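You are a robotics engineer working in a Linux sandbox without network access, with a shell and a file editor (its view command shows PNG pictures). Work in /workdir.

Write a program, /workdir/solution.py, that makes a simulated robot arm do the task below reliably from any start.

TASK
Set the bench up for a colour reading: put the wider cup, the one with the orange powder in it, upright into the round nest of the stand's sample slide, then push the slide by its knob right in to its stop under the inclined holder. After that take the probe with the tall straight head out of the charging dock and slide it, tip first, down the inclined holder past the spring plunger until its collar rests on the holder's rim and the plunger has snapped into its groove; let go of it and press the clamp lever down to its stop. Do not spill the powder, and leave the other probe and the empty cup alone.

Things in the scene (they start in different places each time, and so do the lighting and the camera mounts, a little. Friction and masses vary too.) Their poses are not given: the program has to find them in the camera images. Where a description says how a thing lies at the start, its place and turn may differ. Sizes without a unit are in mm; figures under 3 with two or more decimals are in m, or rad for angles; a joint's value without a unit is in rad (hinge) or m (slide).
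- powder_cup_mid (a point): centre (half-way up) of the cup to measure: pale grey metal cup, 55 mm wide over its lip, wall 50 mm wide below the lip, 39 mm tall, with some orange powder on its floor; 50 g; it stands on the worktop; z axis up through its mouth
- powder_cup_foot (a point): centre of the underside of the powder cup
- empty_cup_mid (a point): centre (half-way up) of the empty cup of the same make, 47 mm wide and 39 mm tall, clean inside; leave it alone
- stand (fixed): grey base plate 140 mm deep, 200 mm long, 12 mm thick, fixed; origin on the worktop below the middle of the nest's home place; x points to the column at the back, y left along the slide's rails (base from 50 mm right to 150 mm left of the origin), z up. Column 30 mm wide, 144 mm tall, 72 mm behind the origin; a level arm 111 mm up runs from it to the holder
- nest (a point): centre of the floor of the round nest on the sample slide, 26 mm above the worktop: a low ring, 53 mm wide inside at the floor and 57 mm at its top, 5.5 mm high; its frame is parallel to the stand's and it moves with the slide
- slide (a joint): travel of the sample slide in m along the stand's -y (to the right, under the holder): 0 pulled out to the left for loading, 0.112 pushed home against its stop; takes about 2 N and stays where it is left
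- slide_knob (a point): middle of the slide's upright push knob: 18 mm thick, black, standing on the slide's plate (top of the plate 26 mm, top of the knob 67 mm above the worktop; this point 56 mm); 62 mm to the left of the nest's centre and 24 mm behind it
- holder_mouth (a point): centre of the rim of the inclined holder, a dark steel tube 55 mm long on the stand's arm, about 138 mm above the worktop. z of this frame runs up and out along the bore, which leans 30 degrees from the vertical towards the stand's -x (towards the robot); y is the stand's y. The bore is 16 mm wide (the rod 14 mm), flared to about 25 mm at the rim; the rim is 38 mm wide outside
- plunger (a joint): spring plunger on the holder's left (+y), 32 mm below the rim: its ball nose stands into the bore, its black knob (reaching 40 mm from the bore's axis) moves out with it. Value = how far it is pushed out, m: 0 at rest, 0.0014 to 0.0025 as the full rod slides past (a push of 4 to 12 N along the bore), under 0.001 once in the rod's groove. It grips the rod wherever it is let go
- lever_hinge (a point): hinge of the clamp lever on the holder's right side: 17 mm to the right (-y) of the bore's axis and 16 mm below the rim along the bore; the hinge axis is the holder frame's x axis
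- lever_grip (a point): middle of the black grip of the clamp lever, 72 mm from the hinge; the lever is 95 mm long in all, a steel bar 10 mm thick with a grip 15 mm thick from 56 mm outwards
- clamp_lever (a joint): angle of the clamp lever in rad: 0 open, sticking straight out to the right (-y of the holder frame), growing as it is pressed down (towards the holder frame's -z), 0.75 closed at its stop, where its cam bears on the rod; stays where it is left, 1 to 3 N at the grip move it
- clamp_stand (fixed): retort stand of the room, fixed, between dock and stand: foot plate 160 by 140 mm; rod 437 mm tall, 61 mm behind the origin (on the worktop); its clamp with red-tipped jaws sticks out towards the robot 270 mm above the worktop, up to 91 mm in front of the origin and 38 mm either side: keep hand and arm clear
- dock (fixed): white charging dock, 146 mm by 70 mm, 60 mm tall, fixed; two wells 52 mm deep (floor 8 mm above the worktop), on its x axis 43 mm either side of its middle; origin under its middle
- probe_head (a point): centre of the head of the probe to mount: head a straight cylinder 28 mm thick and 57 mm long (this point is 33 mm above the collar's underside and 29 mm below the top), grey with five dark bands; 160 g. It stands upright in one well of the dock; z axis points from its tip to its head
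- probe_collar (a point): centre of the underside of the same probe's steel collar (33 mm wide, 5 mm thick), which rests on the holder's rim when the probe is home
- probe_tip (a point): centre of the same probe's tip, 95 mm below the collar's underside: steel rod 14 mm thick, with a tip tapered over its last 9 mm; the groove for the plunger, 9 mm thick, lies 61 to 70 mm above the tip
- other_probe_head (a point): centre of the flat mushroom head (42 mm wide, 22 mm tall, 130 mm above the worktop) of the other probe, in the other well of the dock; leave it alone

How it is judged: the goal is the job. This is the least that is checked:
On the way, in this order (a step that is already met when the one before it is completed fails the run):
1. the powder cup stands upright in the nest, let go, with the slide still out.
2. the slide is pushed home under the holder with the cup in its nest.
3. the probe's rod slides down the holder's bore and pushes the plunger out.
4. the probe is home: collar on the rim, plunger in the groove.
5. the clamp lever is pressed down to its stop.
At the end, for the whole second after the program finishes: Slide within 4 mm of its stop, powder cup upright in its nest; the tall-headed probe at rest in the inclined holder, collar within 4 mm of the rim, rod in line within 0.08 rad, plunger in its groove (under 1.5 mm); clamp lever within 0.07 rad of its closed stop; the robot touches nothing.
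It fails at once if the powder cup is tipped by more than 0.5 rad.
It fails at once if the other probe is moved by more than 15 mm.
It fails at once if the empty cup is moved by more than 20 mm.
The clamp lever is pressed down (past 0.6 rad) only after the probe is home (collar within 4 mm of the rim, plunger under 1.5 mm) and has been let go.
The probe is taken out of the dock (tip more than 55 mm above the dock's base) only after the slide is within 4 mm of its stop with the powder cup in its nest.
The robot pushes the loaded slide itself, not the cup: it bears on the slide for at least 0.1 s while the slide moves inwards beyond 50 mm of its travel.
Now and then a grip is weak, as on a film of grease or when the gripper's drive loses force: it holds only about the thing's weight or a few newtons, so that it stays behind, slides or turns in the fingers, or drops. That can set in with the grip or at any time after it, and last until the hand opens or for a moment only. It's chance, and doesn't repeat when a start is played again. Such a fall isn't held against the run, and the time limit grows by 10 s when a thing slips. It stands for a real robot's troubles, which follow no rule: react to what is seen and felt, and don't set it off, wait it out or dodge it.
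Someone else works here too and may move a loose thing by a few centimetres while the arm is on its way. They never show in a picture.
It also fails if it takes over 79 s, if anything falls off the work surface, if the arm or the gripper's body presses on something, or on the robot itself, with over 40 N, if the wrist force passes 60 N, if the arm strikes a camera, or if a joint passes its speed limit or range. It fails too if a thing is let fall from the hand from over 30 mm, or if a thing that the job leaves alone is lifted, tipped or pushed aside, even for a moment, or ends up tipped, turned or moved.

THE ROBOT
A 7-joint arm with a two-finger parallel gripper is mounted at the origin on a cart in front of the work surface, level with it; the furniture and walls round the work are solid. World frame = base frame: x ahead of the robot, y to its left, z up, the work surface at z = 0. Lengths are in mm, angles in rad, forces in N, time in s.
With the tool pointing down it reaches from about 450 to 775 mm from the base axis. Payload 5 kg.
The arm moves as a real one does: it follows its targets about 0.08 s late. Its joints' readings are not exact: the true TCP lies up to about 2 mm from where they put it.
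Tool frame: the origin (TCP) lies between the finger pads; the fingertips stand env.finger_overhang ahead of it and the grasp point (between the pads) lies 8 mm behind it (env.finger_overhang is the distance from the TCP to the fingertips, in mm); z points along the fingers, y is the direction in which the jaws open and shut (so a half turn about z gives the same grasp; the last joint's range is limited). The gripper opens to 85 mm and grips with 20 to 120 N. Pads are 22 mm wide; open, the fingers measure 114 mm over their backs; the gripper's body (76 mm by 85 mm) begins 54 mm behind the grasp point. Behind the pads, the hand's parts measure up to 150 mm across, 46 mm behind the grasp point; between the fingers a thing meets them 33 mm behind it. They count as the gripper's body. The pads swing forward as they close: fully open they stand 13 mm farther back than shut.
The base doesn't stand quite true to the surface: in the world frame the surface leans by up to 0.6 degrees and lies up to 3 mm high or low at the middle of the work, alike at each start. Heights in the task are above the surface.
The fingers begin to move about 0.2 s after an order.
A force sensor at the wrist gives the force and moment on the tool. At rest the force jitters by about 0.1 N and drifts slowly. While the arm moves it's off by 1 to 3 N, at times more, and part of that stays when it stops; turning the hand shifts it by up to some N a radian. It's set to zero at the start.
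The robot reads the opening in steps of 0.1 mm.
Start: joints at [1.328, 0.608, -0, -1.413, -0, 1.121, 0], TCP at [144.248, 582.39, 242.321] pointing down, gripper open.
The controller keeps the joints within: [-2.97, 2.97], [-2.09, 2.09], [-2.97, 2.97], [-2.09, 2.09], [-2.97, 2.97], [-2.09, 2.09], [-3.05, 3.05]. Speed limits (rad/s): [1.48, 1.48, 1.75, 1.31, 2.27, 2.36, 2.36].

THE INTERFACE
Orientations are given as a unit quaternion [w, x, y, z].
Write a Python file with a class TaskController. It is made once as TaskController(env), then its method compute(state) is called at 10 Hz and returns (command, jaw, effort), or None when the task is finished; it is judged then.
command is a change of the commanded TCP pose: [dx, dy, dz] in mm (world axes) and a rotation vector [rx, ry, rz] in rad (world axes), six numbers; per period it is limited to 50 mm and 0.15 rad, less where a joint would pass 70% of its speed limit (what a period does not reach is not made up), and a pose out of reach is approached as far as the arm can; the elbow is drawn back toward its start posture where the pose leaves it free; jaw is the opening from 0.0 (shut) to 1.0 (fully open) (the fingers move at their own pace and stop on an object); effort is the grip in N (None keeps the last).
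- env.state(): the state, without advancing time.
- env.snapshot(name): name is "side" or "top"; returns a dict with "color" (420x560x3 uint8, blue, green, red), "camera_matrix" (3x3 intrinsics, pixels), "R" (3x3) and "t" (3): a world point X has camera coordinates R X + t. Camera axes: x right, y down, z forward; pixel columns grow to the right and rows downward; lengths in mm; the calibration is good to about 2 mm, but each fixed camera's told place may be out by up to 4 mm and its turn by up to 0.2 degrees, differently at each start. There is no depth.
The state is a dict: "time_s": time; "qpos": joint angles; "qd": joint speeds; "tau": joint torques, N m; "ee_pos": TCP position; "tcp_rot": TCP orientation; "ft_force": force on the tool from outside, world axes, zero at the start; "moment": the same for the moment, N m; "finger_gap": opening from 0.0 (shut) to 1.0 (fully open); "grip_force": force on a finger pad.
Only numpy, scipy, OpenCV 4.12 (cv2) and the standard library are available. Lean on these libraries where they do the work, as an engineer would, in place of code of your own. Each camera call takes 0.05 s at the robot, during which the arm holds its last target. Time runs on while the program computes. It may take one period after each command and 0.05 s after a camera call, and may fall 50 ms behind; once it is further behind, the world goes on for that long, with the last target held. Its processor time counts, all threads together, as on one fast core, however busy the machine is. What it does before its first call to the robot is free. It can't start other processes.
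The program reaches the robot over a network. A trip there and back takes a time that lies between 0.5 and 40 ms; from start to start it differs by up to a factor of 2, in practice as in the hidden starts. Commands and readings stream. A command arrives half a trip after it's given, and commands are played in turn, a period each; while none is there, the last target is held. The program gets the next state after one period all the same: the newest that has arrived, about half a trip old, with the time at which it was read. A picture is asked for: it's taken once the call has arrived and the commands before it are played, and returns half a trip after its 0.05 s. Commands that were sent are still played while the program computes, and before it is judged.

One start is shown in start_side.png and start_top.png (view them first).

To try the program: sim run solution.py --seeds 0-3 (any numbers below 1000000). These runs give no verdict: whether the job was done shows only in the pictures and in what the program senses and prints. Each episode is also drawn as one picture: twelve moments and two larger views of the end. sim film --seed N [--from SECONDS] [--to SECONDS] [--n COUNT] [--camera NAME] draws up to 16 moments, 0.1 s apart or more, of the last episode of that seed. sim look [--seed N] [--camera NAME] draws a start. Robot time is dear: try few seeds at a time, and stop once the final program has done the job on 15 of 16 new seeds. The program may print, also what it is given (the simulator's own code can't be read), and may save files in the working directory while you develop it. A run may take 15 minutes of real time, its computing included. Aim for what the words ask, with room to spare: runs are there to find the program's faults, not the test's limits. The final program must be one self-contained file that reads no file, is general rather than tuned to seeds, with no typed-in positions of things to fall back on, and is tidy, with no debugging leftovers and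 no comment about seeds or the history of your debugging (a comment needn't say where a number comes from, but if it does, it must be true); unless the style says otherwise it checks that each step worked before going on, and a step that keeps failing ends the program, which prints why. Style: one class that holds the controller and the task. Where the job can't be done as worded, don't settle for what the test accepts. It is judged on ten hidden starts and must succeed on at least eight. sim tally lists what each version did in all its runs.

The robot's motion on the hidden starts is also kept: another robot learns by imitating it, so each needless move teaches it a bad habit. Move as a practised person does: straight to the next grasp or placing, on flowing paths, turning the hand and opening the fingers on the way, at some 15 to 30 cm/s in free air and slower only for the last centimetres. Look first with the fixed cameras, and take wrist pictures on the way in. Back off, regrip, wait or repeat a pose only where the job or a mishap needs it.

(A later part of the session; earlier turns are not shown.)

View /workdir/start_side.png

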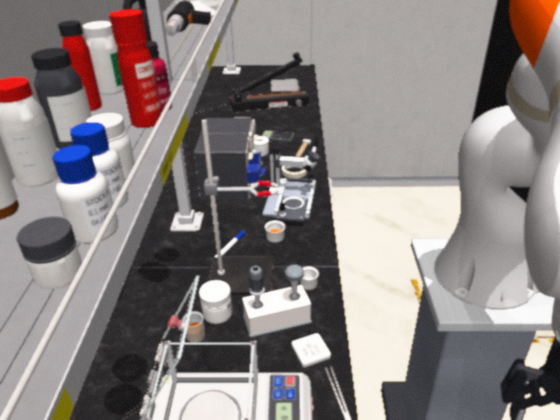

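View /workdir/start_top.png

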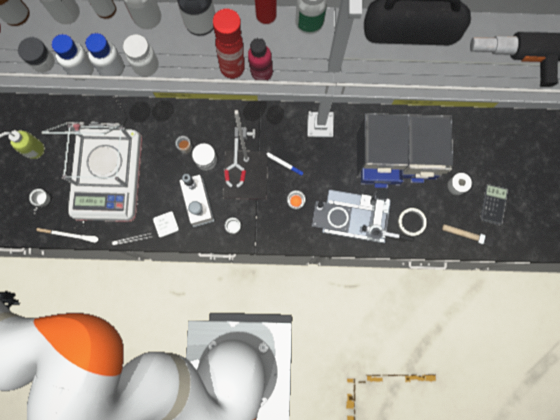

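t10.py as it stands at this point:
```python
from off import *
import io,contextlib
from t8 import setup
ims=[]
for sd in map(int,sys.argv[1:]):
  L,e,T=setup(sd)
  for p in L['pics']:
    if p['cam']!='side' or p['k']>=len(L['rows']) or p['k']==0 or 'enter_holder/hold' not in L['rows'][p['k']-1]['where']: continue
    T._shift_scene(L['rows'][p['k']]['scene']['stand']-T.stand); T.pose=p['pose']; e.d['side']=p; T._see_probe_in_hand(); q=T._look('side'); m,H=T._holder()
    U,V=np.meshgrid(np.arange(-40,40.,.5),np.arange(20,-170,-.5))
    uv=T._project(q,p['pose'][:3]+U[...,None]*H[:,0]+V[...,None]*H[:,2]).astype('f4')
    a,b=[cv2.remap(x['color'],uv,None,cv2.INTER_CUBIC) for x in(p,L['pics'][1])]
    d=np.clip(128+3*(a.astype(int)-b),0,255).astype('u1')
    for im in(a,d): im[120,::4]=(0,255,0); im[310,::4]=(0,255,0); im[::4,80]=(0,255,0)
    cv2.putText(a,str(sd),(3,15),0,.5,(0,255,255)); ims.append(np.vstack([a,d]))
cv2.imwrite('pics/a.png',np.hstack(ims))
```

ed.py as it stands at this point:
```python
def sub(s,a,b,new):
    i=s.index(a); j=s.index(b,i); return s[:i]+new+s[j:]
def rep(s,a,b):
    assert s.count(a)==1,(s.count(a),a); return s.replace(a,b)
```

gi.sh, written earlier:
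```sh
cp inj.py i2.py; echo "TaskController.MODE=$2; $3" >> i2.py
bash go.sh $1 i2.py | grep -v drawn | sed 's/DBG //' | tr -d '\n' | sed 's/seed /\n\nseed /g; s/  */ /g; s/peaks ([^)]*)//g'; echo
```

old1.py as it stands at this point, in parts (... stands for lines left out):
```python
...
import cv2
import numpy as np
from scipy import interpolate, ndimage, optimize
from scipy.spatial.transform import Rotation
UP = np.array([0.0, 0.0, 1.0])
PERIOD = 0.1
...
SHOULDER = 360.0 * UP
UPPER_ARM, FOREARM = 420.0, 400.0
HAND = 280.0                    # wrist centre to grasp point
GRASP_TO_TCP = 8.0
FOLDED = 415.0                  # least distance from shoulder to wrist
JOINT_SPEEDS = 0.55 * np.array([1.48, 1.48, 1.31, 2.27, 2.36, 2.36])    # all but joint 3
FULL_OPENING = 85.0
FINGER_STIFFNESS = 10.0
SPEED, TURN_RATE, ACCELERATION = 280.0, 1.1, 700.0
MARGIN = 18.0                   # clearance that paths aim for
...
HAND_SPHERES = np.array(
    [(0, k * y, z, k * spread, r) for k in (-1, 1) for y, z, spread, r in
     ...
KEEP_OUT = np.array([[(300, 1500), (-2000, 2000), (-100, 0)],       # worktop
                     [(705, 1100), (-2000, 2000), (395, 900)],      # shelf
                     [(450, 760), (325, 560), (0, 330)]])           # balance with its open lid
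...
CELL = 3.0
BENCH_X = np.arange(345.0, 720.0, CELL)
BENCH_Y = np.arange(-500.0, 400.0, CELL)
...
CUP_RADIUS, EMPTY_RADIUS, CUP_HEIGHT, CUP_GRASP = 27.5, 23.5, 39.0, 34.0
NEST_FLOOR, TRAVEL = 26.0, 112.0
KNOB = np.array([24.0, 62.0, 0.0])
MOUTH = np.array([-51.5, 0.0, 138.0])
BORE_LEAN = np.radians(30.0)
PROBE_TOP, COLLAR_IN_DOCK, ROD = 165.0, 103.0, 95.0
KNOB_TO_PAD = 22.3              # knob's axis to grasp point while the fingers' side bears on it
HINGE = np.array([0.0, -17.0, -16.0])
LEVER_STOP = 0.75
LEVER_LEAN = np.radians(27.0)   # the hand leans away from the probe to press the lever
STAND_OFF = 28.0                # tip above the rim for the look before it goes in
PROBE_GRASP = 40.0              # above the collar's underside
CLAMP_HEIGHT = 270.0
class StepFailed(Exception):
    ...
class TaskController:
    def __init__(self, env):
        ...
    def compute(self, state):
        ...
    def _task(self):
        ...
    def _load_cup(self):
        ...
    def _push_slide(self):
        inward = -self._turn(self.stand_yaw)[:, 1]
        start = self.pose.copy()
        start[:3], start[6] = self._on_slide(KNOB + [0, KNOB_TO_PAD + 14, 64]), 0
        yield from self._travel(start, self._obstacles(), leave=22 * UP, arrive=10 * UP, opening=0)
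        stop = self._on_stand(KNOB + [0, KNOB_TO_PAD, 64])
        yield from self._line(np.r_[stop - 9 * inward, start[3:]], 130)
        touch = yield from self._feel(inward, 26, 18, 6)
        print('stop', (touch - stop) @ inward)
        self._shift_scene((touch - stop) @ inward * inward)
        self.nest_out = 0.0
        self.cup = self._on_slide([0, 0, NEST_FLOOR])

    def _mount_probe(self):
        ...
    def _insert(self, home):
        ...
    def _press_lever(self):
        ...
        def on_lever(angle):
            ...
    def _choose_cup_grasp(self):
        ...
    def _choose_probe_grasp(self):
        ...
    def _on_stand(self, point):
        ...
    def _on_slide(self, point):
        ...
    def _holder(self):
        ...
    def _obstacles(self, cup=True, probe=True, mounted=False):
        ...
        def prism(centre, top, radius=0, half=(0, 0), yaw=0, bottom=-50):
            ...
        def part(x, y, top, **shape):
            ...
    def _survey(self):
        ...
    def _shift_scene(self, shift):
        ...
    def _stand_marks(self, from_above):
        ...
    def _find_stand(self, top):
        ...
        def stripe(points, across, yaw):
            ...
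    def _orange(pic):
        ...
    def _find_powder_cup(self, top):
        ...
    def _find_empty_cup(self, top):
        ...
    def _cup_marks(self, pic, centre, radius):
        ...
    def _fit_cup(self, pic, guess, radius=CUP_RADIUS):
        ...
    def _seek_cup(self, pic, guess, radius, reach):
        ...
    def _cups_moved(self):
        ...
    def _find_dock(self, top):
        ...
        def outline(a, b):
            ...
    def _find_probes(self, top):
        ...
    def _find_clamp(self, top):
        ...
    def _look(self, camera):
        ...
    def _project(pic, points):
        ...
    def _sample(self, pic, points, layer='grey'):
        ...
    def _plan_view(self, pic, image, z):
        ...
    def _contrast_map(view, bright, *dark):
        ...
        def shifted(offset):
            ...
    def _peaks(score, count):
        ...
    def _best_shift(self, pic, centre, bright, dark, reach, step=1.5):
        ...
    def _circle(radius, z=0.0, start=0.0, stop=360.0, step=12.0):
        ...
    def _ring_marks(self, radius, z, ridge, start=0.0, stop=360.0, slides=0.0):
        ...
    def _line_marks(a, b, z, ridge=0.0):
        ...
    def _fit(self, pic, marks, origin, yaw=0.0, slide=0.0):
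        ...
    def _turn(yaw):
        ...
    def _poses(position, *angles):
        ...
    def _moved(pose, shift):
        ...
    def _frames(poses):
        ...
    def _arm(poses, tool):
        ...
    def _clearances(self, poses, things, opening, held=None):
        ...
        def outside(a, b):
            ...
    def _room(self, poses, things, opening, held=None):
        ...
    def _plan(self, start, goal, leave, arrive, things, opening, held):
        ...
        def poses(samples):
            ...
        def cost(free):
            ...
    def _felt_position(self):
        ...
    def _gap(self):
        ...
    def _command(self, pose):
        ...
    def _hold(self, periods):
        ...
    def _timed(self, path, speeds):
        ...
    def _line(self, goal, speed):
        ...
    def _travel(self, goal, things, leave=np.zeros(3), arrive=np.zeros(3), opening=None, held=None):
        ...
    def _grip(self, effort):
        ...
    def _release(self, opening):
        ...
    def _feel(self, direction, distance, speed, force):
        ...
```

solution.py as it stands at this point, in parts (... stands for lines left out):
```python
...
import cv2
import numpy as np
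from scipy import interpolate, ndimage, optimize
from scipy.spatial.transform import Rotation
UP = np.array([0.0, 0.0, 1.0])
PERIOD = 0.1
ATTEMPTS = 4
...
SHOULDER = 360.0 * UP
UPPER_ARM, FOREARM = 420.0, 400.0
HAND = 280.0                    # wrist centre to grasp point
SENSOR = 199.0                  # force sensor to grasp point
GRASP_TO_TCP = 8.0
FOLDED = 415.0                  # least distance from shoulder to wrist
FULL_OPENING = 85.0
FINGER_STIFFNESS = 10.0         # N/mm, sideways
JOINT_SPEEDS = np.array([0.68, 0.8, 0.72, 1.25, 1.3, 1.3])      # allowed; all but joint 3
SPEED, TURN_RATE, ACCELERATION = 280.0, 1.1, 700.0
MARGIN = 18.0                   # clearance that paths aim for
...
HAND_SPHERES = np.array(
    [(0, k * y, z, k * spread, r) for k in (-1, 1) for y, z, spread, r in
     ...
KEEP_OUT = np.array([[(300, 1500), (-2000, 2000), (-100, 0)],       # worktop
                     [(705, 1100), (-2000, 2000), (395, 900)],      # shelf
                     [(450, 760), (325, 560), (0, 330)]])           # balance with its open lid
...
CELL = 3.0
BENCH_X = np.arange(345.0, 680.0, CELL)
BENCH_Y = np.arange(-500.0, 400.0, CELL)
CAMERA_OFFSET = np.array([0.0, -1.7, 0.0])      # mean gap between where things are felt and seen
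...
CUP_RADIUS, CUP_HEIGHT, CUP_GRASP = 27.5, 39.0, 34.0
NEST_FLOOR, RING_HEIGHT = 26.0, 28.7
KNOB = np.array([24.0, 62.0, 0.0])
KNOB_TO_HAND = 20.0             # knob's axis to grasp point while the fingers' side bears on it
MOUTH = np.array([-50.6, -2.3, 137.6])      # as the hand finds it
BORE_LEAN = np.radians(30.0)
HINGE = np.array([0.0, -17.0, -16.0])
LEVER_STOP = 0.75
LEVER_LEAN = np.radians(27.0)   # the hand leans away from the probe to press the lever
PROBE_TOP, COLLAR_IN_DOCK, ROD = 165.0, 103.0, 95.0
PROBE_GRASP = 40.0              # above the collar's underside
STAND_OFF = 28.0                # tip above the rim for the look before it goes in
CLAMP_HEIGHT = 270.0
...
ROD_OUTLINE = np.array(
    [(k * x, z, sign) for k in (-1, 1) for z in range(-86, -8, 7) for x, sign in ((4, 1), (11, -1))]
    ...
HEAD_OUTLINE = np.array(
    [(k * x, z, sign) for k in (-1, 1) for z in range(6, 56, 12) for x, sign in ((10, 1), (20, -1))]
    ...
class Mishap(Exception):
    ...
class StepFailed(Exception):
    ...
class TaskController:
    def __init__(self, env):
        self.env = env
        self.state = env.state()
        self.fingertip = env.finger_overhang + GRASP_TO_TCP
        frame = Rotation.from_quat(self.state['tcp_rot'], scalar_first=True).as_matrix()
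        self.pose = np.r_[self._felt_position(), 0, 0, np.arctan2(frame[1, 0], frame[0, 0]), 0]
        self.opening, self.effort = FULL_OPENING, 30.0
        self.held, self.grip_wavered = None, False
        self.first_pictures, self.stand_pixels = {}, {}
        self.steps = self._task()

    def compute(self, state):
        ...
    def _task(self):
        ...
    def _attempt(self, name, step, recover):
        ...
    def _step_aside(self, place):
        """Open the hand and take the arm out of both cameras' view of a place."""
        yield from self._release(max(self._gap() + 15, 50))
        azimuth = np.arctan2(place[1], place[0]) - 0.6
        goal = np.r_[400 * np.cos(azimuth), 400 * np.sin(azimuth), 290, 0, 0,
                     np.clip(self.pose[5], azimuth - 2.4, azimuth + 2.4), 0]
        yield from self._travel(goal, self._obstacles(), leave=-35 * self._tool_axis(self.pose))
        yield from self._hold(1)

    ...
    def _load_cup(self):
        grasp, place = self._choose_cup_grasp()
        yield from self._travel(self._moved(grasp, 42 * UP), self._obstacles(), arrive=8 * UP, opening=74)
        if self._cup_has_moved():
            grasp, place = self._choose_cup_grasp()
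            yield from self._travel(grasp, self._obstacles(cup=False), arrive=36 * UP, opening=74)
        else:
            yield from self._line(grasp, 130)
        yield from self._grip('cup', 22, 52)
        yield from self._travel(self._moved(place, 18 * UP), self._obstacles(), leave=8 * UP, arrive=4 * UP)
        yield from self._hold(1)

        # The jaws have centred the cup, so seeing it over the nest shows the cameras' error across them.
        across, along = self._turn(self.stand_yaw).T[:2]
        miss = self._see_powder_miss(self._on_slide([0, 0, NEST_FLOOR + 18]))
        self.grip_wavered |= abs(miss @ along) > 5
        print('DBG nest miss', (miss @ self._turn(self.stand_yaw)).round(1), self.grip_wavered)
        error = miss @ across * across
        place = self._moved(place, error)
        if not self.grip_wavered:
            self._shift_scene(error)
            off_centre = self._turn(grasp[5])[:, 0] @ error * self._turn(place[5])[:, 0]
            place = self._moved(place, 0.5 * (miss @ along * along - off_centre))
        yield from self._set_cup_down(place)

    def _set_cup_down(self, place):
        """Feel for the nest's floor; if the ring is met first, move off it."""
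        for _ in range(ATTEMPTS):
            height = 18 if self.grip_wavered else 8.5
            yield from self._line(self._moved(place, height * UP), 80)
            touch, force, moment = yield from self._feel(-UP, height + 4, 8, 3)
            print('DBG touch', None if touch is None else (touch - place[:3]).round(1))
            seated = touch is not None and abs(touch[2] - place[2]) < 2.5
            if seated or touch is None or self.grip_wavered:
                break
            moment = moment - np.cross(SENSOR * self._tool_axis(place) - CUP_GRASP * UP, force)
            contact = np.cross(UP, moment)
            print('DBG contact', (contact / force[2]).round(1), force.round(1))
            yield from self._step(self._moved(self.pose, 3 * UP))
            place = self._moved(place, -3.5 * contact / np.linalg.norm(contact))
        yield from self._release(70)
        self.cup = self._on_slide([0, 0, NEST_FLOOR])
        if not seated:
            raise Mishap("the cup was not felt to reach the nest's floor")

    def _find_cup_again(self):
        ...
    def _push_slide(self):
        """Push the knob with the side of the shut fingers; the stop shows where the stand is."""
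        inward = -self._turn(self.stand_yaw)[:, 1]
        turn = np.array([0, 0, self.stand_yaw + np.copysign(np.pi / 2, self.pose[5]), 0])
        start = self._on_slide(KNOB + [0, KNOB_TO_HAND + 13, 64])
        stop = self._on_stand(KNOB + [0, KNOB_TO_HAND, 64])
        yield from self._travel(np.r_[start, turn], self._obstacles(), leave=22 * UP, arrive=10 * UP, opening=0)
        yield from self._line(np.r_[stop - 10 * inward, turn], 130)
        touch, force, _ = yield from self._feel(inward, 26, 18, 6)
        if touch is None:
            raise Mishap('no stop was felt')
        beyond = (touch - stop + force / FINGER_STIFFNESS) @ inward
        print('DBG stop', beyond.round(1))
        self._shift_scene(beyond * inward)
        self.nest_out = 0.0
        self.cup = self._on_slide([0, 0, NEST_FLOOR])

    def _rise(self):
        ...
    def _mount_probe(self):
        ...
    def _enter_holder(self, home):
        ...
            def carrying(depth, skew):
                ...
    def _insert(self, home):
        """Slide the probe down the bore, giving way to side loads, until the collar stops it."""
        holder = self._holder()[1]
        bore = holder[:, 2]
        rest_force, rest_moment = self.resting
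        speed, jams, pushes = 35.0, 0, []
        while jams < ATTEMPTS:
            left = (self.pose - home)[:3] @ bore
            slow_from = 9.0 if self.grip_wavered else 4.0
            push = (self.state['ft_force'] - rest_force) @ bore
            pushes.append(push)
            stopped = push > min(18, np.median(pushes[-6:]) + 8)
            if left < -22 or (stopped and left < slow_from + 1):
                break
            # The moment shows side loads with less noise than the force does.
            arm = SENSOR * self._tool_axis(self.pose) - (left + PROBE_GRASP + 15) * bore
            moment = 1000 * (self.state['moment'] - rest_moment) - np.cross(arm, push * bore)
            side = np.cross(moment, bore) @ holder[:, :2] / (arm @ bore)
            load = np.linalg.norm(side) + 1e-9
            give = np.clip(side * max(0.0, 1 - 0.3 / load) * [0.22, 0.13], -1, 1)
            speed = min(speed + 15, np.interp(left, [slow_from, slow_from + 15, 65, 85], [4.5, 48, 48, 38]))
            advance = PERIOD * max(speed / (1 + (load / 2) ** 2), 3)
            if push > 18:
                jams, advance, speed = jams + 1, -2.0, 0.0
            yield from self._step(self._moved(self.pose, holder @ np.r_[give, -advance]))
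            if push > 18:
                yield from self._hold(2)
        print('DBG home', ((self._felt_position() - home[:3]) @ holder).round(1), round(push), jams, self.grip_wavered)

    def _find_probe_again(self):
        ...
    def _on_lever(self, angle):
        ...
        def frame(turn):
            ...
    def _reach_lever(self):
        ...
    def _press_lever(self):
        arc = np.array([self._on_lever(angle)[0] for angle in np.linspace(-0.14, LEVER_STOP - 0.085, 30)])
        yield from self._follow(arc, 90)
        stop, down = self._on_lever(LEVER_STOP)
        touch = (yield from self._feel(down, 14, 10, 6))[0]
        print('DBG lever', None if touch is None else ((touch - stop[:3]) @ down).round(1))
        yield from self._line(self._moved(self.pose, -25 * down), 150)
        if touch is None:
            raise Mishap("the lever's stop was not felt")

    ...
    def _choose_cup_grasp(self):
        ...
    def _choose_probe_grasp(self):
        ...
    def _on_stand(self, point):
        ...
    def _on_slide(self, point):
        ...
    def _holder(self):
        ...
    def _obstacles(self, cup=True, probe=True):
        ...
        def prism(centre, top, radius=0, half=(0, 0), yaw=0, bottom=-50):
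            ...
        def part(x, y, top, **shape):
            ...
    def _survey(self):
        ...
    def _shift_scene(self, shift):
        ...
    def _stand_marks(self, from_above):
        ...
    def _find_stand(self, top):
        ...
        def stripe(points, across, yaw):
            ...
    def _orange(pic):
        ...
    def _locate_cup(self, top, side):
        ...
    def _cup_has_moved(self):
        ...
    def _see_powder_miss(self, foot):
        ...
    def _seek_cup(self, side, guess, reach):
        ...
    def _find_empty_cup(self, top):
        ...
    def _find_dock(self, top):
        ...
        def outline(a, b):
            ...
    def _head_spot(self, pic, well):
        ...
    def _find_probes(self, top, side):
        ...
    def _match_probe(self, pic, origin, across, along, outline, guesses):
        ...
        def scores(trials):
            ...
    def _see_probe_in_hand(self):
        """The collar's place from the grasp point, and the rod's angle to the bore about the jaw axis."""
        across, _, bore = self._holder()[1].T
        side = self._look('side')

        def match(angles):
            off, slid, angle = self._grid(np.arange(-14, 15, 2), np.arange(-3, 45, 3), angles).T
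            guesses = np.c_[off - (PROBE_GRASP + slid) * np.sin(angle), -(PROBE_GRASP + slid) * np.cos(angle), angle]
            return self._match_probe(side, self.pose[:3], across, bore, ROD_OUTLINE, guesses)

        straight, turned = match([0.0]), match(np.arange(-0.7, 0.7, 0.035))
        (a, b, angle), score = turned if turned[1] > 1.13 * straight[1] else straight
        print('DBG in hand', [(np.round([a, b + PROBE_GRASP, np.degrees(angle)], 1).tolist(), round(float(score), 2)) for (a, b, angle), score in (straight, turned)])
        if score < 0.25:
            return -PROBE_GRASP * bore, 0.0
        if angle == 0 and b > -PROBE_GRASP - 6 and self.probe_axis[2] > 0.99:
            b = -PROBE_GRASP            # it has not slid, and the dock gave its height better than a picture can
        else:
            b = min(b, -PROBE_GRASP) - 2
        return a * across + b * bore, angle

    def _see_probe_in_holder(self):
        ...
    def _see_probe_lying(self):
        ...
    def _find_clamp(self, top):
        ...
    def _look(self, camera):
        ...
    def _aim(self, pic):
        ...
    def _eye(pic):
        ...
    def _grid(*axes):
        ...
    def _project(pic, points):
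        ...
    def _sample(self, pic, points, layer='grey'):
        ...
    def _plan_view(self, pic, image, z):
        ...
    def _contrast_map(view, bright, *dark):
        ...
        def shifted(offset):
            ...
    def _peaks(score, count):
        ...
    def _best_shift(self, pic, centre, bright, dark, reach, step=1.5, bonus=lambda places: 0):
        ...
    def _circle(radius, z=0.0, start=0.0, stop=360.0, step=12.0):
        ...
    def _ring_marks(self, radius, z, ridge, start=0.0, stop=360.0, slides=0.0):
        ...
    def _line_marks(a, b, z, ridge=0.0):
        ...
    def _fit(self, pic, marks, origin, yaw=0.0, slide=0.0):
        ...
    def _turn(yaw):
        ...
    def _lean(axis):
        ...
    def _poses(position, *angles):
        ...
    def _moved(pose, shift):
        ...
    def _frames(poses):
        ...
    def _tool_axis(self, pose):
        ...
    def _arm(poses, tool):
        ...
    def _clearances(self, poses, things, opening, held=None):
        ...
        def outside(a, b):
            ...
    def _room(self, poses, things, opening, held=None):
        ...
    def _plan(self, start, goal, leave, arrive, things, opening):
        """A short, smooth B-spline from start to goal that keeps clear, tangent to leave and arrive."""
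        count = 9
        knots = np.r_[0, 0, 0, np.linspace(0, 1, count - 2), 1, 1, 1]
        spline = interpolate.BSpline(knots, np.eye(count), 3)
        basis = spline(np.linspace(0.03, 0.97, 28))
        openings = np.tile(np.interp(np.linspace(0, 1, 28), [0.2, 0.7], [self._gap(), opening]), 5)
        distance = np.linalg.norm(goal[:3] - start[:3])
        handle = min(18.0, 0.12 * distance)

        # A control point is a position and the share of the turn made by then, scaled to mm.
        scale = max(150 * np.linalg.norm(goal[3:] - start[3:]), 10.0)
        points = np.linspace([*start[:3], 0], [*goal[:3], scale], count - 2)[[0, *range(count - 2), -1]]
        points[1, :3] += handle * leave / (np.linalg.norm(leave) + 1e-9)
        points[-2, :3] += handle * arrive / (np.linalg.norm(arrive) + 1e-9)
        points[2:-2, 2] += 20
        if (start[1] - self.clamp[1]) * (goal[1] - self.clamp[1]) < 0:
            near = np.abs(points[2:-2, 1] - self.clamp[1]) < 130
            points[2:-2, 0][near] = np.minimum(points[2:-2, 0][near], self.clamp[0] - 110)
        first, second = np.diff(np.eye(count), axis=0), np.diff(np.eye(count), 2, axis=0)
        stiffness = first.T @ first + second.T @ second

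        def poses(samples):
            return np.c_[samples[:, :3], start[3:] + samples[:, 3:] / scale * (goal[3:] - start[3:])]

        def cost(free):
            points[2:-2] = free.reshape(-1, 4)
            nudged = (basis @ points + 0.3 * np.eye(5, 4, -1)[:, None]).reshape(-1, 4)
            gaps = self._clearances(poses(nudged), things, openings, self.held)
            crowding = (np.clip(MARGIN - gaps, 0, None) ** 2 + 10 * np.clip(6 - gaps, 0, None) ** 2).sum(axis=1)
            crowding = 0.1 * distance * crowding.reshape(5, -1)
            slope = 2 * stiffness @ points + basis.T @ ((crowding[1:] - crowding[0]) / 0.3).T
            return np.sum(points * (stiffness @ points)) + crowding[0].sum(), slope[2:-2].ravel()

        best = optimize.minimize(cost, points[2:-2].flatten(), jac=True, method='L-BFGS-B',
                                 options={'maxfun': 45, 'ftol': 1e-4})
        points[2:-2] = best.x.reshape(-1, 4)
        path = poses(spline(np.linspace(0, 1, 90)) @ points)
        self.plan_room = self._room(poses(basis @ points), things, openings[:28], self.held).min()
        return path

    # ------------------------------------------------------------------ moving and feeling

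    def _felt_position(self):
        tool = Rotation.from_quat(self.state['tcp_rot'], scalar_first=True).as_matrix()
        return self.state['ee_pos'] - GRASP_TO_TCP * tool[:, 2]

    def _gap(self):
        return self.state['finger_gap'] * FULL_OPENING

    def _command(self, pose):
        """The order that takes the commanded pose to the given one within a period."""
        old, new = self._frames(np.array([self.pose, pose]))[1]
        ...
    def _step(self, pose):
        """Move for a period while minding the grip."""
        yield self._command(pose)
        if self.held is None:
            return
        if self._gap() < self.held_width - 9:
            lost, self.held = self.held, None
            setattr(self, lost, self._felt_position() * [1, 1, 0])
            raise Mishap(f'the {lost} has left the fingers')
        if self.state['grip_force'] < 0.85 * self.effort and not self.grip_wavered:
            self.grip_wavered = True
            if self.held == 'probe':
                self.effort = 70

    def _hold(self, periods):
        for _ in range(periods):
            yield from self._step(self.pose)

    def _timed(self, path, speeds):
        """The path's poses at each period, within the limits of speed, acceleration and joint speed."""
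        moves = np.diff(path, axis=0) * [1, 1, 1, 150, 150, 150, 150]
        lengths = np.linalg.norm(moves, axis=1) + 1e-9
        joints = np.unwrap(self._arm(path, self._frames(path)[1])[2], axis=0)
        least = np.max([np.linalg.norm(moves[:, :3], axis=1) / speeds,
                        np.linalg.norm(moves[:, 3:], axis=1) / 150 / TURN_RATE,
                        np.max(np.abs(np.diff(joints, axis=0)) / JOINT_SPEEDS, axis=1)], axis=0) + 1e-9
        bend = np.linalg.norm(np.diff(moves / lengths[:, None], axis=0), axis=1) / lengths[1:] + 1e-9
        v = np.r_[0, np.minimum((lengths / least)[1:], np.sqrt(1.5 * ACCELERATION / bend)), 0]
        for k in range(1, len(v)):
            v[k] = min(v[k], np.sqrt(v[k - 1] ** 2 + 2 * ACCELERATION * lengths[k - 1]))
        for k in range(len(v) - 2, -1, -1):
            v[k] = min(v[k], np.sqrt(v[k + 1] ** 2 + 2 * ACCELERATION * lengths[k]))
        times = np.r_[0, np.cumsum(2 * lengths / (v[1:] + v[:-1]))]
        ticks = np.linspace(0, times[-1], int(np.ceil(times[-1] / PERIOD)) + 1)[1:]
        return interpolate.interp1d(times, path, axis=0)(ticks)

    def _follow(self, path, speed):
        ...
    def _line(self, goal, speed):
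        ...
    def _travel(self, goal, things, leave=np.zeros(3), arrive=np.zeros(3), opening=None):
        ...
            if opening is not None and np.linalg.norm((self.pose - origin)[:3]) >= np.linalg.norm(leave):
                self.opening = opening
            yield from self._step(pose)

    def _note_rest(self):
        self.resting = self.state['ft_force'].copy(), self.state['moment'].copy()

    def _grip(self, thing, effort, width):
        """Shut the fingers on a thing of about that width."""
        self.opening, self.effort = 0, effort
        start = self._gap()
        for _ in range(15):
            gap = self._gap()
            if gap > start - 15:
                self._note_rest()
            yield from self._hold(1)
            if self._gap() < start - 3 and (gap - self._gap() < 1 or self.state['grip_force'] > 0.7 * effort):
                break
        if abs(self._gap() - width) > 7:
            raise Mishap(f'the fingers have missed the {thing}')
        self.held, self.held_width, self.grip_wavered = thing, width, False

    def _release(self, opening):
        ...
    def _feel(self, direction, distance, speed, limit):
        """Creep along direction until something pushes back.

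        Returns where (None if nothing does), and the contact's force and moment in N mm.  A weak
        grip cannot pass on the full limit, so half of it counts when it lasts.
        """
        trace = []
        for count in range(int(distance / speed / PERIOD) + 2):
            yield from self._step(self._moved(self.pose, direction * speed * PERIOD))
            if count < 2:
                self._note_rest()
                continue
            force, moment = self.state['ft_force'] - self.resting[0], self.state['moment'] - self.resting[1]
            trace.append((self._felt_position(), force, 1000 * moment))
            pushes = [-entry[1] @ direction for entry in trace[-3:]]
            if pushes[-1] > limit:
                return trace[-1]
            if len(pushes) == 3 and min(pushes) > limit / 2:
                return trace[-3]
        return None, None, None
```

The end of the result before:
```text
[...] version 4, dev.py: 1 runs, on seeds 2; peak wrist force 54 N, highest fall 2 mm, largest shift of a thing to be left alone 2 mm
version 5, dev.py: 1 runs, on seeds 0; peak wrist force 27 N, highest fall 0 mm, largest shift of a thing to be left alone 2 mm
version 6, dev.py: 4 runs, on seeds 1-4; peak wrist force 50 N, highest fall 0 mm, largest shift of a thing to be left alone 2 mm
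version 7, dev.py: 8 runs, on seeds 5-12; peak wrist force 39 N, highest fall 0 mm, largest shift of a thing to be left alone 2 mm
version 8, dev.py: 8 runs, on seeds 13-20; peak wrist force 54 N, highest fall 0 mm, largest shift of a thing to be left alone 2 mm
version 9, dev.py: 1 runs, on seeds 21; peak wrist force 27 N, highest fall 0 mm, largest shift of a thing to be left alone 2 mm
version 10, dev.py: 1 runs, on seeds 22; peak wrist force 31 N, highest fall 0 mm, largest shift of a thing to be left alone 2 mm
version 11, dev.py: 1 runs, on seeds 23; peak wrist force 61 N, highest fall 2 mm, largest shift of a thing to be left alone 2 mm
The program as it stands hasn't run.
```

```bash
cd /workdir && python t10.py 13 14 15 16 17 19 20 23 2>&1 | tail -12; cat t8.py off.py
```

View /workdir/pics/a.png

```text
DBG in hand [([0.1, 2.4, 0.0], 0.59), ([0.5, 2.3, 0.3], 0.59)]
DBG in hand [([3.1, -1.6, 0.0], 0.6), ([5.1, -1.5, 2.4], 0.62)]
DBG in hand [([-3.5, -3.6, 0.0], 0.57), ([0.5, -3.1, 4.7], 0.64)]
DBG in hand [([-2.5, -1.7, 0.0], 0.5), ([-1.0, -2.6, 1.8], 0.51)]
DBG in hand [([1.4, 1.8, 0.0], 0.6), ([-0.2, 0.4, -1.9], 0.61)]
DBG in hand [([1.8, -10.0, 0.0], 0.54), ([-0.1, -9.3, -2.1], 0.56)]
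DBG in hand [([-1.9, -2.5, 0.0], 0.6), ([-3.0, -2.5, -1.1], 0.61)]
DBG in hand [([-4.8, -8.9, 0.0], 0.51), ([-0.8, -8.6, 4.2], 0.57)]
from off import *
import io,contextlib
np.set_printoptions(precision=1,suppress=True,linewidth=200)
class E2(Env):
    def __init__(s,L): Env.__init__(s,0); s.L=L; s.d={'top':L['pics'][0],'side':L['pics'][1]}
def setup(sd):
    L=run(sd); e=E2(L); T=S.TaskController(e)
    with contextlib.redirect_stdout(io.StringIO()): T._survey()
    return L,e,T
if __name__=='__main__':
  A=[];B=[]
  for sd in (1,2,3,4,5,6,7,8,9,10,12):
    L,e,T=setup(sd); e.d['side']=L['pics'][3]; p=T._look('side'); ex=T._on_slide([0,0,42])
    u,v=T._project(p,ex+[0,0,20]); im=cv2.resize(cv2.getRectSubPix(p['color'],(42,56),(u,v)),None,fx=4,fy=4,interpolation=cv2.INTER_CUBIC)
    for P in np.vstack([T._circle(25,0,0,180,15),T._circle(27.5,39,180,360,15)]):
        q=(T._project(p,ex+P)-[u,v])*4+[83.5,111.5]; cv2.circle(im,tuple(q.round().astype(int)),1,(0,255,0),-1)
    A.append(im)
    o=T._orange(p); X=ex+T._grid(np.arange(-30,30.1),np.arange(-30,30.1),[30]); p['o']=o; w=np.clip(T._sample(p,X,'o')-.1,0,1)
    print(sd,'powder',ex-w@X/w.sum(),w.sum().round(),'pose-ex',L['pics'][3]['pose'][:2]-ex[:2])
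    e.d['side']=L['pics'][5]; p=T._look('side'); m,H=T._holder()
    U,V=np.meshgrid(np.arange(-42,42.,.5),np.arange(100,-30,-.5))
    uv=T._project(p,m+U[...,None]*H[:,0]+V[...,None]*H[:,2]).astype('f4')
    a,b=[cv2.remap(q['color'],uv,None,cv2.INTER_CUBIC) for q in(p,L['pics'][1])]
    d=np.clip(128+3*(a.astype(int)-b),0,255).astype('u1')
    for im in(a,d): im[200,::4]=(0,255,0); im[76,::4]=(0,255,0); im[::4,84]=(0,255,0)
    B.append(np.vstack([b,a,d]))
  cv2.imwrite('pics/a.png',np.vstack([np.hstack(A),np.hstack(B)]))
# offline kinematic dry run with a fake robot
import sys,time; from util import *; import solution as S
from scipy.spatial.transform import Rotation as Ro
class Env:
    finger_overhang=11.
    def __init__(s,i):
        s.d=load(i); s.st={k:(np.array(v) if np.ndim(v) else v) for k,v in load(0)['state'].items()}
    def state(s): return s.st
    def snapshot(s,n): return dict(s.d[n])
if __name__=='__main__':
  for i in range(36):
    e=Env(i); T=S.TaskController(e); P=[]; rooms=[]; mx=[]
    op=T._plan
    def pl(*a,**k):
        r=op(*a,**k); rooms.append(int(T.plan_room)); return r
    T._plan=pl; ch=[]
    for nm in('_choose_cup_grasp','_choose_probe_grasp'):
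        def w(f=getattr(T,nm)):
            r=f(); ch.append(np.degrees([r[0][5],r[0][6],r[1][5]]).round().astype(int).tolist()); return r
        setattr(T,nm,w)
    while True:
        t=time.process_time(); c=T.compute(e.st); t=time.process_time()-t
        if t>.03: mx.append(round(t,2))
        if c is None: break
        P.append(T.pose); e.st['finger_gap']=max(c[1],.4)
    print(i,len(P),rooms,ch,mx,[round(float(np.percentile(s[1],15)),2) for s in T.spots[0]],(T.clamp+T.top_error).round()[:2],T.empty_cup.round()[:2])
```

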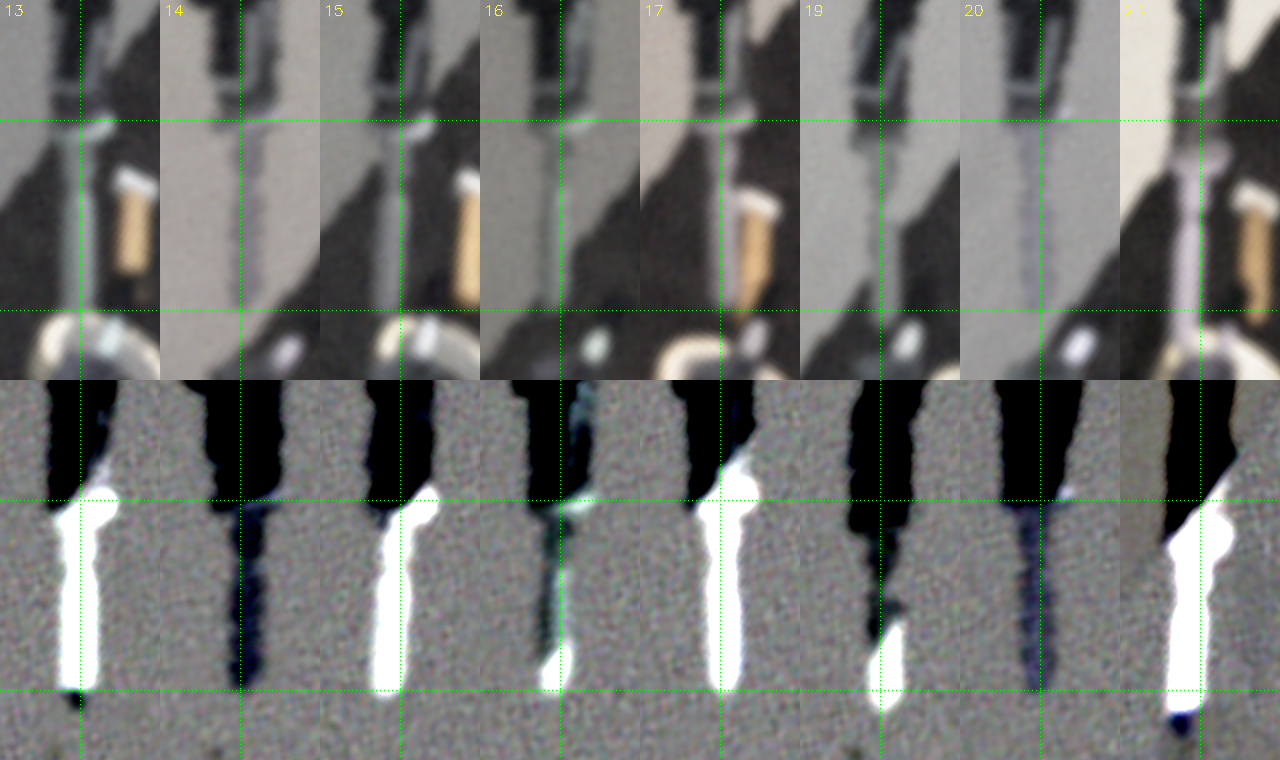

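```bash
cd /workdir && cat > t12.py <<'E'
from off import *
from t8 import setup
import io,contextlib
for sd in [1,2,3,4,5,6,7,8,9,10,12,13,14,15,16,17,18,19,20,21,22,23]:
  try: L,e,T=setup(sd)
  except Exception as x: print(sd,x); continue
  for p in L['pics']:
    if p['cam']!='side' or p['k']>=len(L['rows']) or p['k']==0: continue
    w=L['rows'][p['k']-1]['where']
    if not('enter_holder/hold' in w or 'mount_probe/hold' in w): continue
    T._shift_scene(L['rows'][p['k']]['scene']['stand']-T.stand); T.pose=p['pose']; e.d['side']=p
    f=io.StringIO()
    with contextlib.redirect_stdout(f): T._see_probe_in_hand()
    a,b,ang=eval(f.getvalue()[12:])[1][0]; ang=np.radians(ang)
    q=T._look('side'); m,H=T._holder(); ac,_,bo=H.T
    al=np.sin(ang)*ac+np.cos(ang)*bo
    z=np.arange(-16,16.1,.5)
    pts=p['pose'][:3]+a*ac+(b-40)*bo+z[:,None,None]*al+np.arange(-4,5,2)[:,None]*ac
    g=lambda d:T._sample(q,pts+d*al).mean(1)
    s=g(-3)-np.maximum(g(3),g(7))
    print(sd,'b',b,'edge',round(b+z[s.argmax()],1),round(s.max(),2),'| 2nd',round(s[np.abs(z-z[s.argmax()])>6].max(),2))
E
python t12.py
```

```text
1 b -4.0 edge 1.5 1.67 | 2nd 0.21
2 b -2.2 edge -2.2 2.29 | 2nd -0.09
3 b -0.8 edge 5.7 1.16 | 2nd 0.93
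4 b -2.0 edge 0.0 2.23 | 2nd 0.6
5 b -0.3 edge 0.7 2.73 | 2nd 0.95
6 b 0.8 edge 2.8 2.35 | 2nd 0.69
7 b -3.2 edge 2.3 2.23 | 2nd 0.08
8 b -0.6 edge 5.9 2.02 | 2nd 0.1
9 b -0.1 edge 1.9 2.02 | 2nd 0.7
10 b -0.6 edge 2.4 1.37 | 2nd 0.03
12 b -2.3 edge 2.2 3.1 | 2nd 0.15
13 b 2.3 edge -2.2 2.62 | 2nd 0.92
14 b -1.5 edge 3.0 1.96 | 2nd 0.11
15 b -3.1 edge -2.1 2.68 | 2nd 0.2
16 b -2.6 edge 0.9 2.3 | 2nd 0.17
17 b 0.4 edge 2.4 2.13 | 2nd 0.32
18 b -3.9 edge 0.1 2.18 | 2nd -0.02
19 b -9.3 edge -9.3 1.73 | 2nd 1.26
20 b -2.5 edge -0.5 2.01 | 2nd 0.36
22 b -6.7 edge -2.2 1.59 | 2nd 0.62
22 b -4.8 edge -2.8 1.71 | 2nd 0.3
23 b -8.6 edge -13.1 1.58 | 2nd 1.3
```

```bash
cd /workdir && cp solution.py sol_v11.py && cat > e20.py <<'E'
from ed import *
s=open('solution.py').read()
s=rep(s,"""            touch, force, moment = yield from self._feel(-UP, height + 4, 8, 3)
""","""            touch = yield from self._feel(-UP, height + 4, 8, 3)
""")
s=rep(s,"""            moment = moment - np.cross(SENSOR * self._tool_axis(place) - CUP_GRASP * UP, force)
            contact = np.cross(UP, moment)
""","""            yield from self._hold(1)
            force, moment = self._load()
            contact = np.cross(UP, moment - np.cross(SENSOR * self._tool_axis(place) - CUP_GRASP * UP, force))
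""")
s=rep(s,"touch, force, _ = yield from self._feel(inward, 26, 18, 6)","touch = yield from self._feel(inward, 26, 18, 6)")
s=rep(s,"(touch - stop + force / FINGER_STIFFNESS)","(touch - stop + self._load()[0] / FINGER_STIFFNESS)")
s=rep(s,"touch = (yield from self._feel(down, 14, 10, 6))[0]","touch = yield from self._feel(down, 14, 10, 6)")
s=sub(s,'        """Creep along direction','        for count in range(int(distance','''        """Creep along direction until something pushes back; returns where, or None if nothing does.

        A weak grip cannot pass on the full limit, so half of it counts when it lasts.
        """
        places, pushes = [], []
''')
s=s[:s.index("            force, moment = self.state['ft_force'] - self.resting[0]")]+'''            places.append(self._felt_position())
            pushes.append(-self._load()[0] @ direction)
            if pushes[-1] > limit:
                return places[-1]
            if len(pushes) >= 3 and min(pushes[-3:]) > limit / 2:
                return places[-3]
        return None
'''
s=rep(s,"""    def _grip(self, thing""",'''    def _load(self):
        """The force, and the moment in N mm, that have come on since the rest was noted."""
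        return self.state['ft_force'] - self.resting[0], 1000 * (self.state['moment'] - self.resting[1])

    def _grip(self, thing''')
s=sub(s,"        rest_force, rest_moment = self.resting","            side = np.cross(moment",'''        speed, jams, pushes = 35.0, 0, []
        while jams < ATTEMPTS:
            left = (self.pose - home)[:3] @ bore
            doubt = 8.0 if self.grip_wavered else 4.0       # how early the collar may land
            force, moment = self._load()
            push = force @ bore
            pushes.append(push)
            stopped = push > min(18, np.median(pushes[-6:]) + 8)
            if left < -22 or (stopped and left < doubt + 1 + 3 * jams):
                break
            # The moment shows side loads with less noise than the force does.
            arm = SENSOR * self._tool_axis(self.pose) - (left + PROBE_GRASP + 15) * bore
            moment = moment - np.cross(arm, push * bore)
''')
s=rep(s,"np.interp(left, [slow_from, slow_from + 15, 65, 85], [4.5, 48, 48, 38])","np.interp(left, [doubt, doubt + 5, doubt + 18, 65, 85], [4.5, 8, 48, 48, 38])")
s=rep(s,"""            return -PROBE_GRASP * bore, 0.0
""","""            self.grip_wavered = True
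            return -PROBE_GRASP * bore, 0.0

        # The tip may be lost against bright things, so also find the step from dark head to steel collar.
        shifts = np.arange(-14, 5, 0.5)
        rod = np.sin(angle) * across + np.cos(angle) * bore
        strip = self.pose[:3] + b * bore + shifts[:, None, None] * rod + np.outer(a + np.arange(-4, 5, 2), across)
        collar, *head = (self._sample(side, strip + k * rod).mean(axis=1) for k in (-1, 5, 9))
        shift = min(shifts[np.argmax(collar - np.max(head, axis=0))], 0)
        a, b = a + shift * np.sin(angle), b + shift * np.cos(angle)
        print('DBG slid', round(b + PROBE_GRASP, 1))
""")
s=rep(s,"""            b = min(b, -PROBE_GRASP) - 2
""","""            b = min(b, -PROBE_GRASP)
            self.grip_wavered = True
""")
s=rep(s,"""    def _timed(self""",'''    def _settle(self):
        """Let the arm come to rest, and make up any motion that it was unable to follow."""
        yield from self._hold(1)
        if np.linalg.norm(self.pose[:3] - self._felt_position()) > 5:
            yield from self._hold(2)
            turn = Rotation.from_matrix(self._frames(self.pose)[1] @ self._felt_frame().T).as_rotvec()
            yield np.r_[self.pose[:3] - self._felt_position(), turn], self.opening / FULL_OPENING, self.effort
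            yield from self._hold(2)

    def _timed(self''')
s=sub(s,"    def _felt_position(self):","    def _gap(self)",'''    def _felt_frame(self):
        return Rotation.from_quat(self.state['tcp_rot'], scalar_first=True).as_matrix()

    def _felt_position(self):
        return self.state['ee_pos'] - GRASP_TO_TCP * self._felt_frame()[:, 2]

''')
s=rep(s,"frame = Rotation.from_quat(self.state['tcp_rot'], scalar_first=True).as_matrix()","frame = self._felt_frame()")
s=rep(s,"""self._tool_axis(self.pose))
        yield from self._hold(1)""","""self._tool_axis(self.pose))
        yield from self._settle()""")
s=rep(s,"""arrive=4 * UP)
        yield from self._hold(1)""","""arrive=4 * UP)
        yield from self._settle()""")
s=rep(s,"""            yield from self._hold(1)
            collar, angle""","""            yield from self._settle()
            collar, angle""")
s=rep(s,"""        self.plan_room = self._room(poses(basis @ points), things, openings[:28], self.held).min()
        return path
""","""        print('DBG room', self._room(poses(basis @ points), things, openings[:28], self.held).min().round())
        return path
""")
open('solution.py','w').write(s)
E
python e20.py; cat > t13.py <<'E'
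from off import *
for sd in range(13,21):
    L=run(sd); print(sd,[round(float(np.linalg.norm(L['rows'][p['k']]['felt']-p['pose'][:3])),1) for p in L['pics'][2:] if p['k']<len(L['rows'])])
E
python t13.py
```

```text
13 [3.6, 0.3, 0.4, 3.4]
14 [3.4, 0.3, 0.3, 3.3]
15 [3.5, 0.3, 0.4, 3.4]
16 [3.5, 0.3, 0.3, 3.5]
17 [3.5, 0.3, 0.3, 3.4]
18 [3.5, 0.3, 0.4, 3.1]
19 [3.9, 0.4, 0.4, 0.4, 0.5, 3.7]
20 [3.4, 0.3, 0.4, 3.3]
```

```bash
cd /workdir && sed -i "s/self._felt_position()) > 5:/self._felt_position()) > 3:/; s/0.85 \* self.effort and not self.grip_wavered:/0.85 * self.effort:/" solution.py && bash gi.sh 23 "['slid','ringy']"; bash gi.sh 22 "['lay']" "TaskController.H=0.6; TaskController.AT=[470,-20]"
```

```text


seed 23: ran (28.28 s, 0.12 s of it while the program computed) : {'wrist_N': 18.36, 'joint_speed': 0.61}; upsets: ['powder_cup was moved 27 mm at 2.0 s'] printed: side-top [-0.8 4. 0. ] cup score 1.26 room 16.0 relook [21. 16.6 0. ] 0.87 room 16.0 room 16.0 powder 267.0 nest miss [-0.6 -0.8 0. ] False INJECT ringy touch [ 0. -0.2 4.5] contact [-2.3 29.1 0. ] [-1.8 -5.4 10.5] touch [ 0. -0.1 0.5] room 7.0 stop -2.2 INJECT slid probe grasp [ 0. 10. -8.] room 16.0 room 18.0 in hand [([1.7, -6.8, 0.0], 0.59), ([0.9, -7.0, -1.0], 0.59)] slid -10.3 home [ 1.2 -0.7 3.5] 14 0 True room 17.0 in holder [ 0.9 -4.6] 0.53 collar 0.0 1.69 lever 0.21 run


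seed 22: stopped at 18.47 s: the arm or the gripper's body pressed on something with over 40 N (arm wrist2 on clamp_stand_c1) (18.47 s, 0.14 s of it while the program computed) : {'wrist_N': 29.22, 'joint_speed': 0.74} printed: side-top [-0.1 1.8 0. ] cup score 1.17 room 15.0 relook [-1.2 1.5 0. ] 0.42 room 13.0 powder 329.0 nest miss [2. 4.4 0. ] False touch [-0. -0. -0.3] room 6.0 stop -2.8 INJECT lay probe grasp [110. 60. 0.] room 17.0 room -47.01 run
```

```bash
cd /workdir && cat > e21.py <<'E'
from ed import *
s=open('solution.py').read()
s=sub(s,"        path = poses(spline(np.linspace(0, 1, 90)) @ points)","    # ------------------------------------------------------------------ moving",'''        room = self._room(poses(basis @ points), things, openings[:28], self.held)
        print('DBG room', room.min().round())
        if room.min() < min(room[0], 0) - 12:
            raise StepFailed('no clear path was found')
        return poses(spline(np.linspace(0, 1, 90)) @ points)

''')
open('solution.py','w').write(s)
E
python e21.py; cat > t14.py <<'E'
from off import *
from t8 import setup
L,e,T=setup(22); print(T.stand,T.clamp,T.dock,T.well,T.empty_cup)
T.held='probe'; th=T._obstacles()
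for H in np.arange(-3,3.1,.6):
  h=np.array([np.cos(H),np.sin(H),0]); best=[]
  for x in range(400,600,20):
    for y in range(-100,320,20):
      g=np.r_[x,y,25,T._lean(h),H+np.pi,np.radians(60)]
      r=min(T._room(np.array([T._moved(g,[0,0,z]) for z in(15,45)]),th,52,'probe'))
      best.append((round(float(r)),x,y))
  print(round(H,1),sorted(best)[-1],[b for b in best if b[0]>12][::6])
E
python t14.py
```

```bash
cd /workdir && sim look --seed 22 --camera top
```

```text
[ 447.  -391.4    0. ] [543.3   6.4   0. ] [473.2 135.9   0. ] [429.6 127.3   0. ] [455.3 -75.8   0. ]
-3.0 (10, 560, -100) []
-2.4 (23, 540, -40) [(18, 520, -60)]
-1.8 (23, 580, -20) [(15, 520, -40), (23, 560, -100), (23, 580, -80)]
-1.2 (23, 580, -60) [(15, 400, -40), (20, 420, 260), (15, 580, -40)]
-0.6 (20, 400, 260) [(15, 400, 240)]
0.0 (5, 400, 220) []
0.6 (-19, 420, 100) []
1.2 (-33, 400, 120) []
1.8 (-43, 400, 60) []
2.4 (-45, 420, 100) []
3.0 (-10, 580, -80) []
```

```text
picture: /workdir/pics/look_3.png
```

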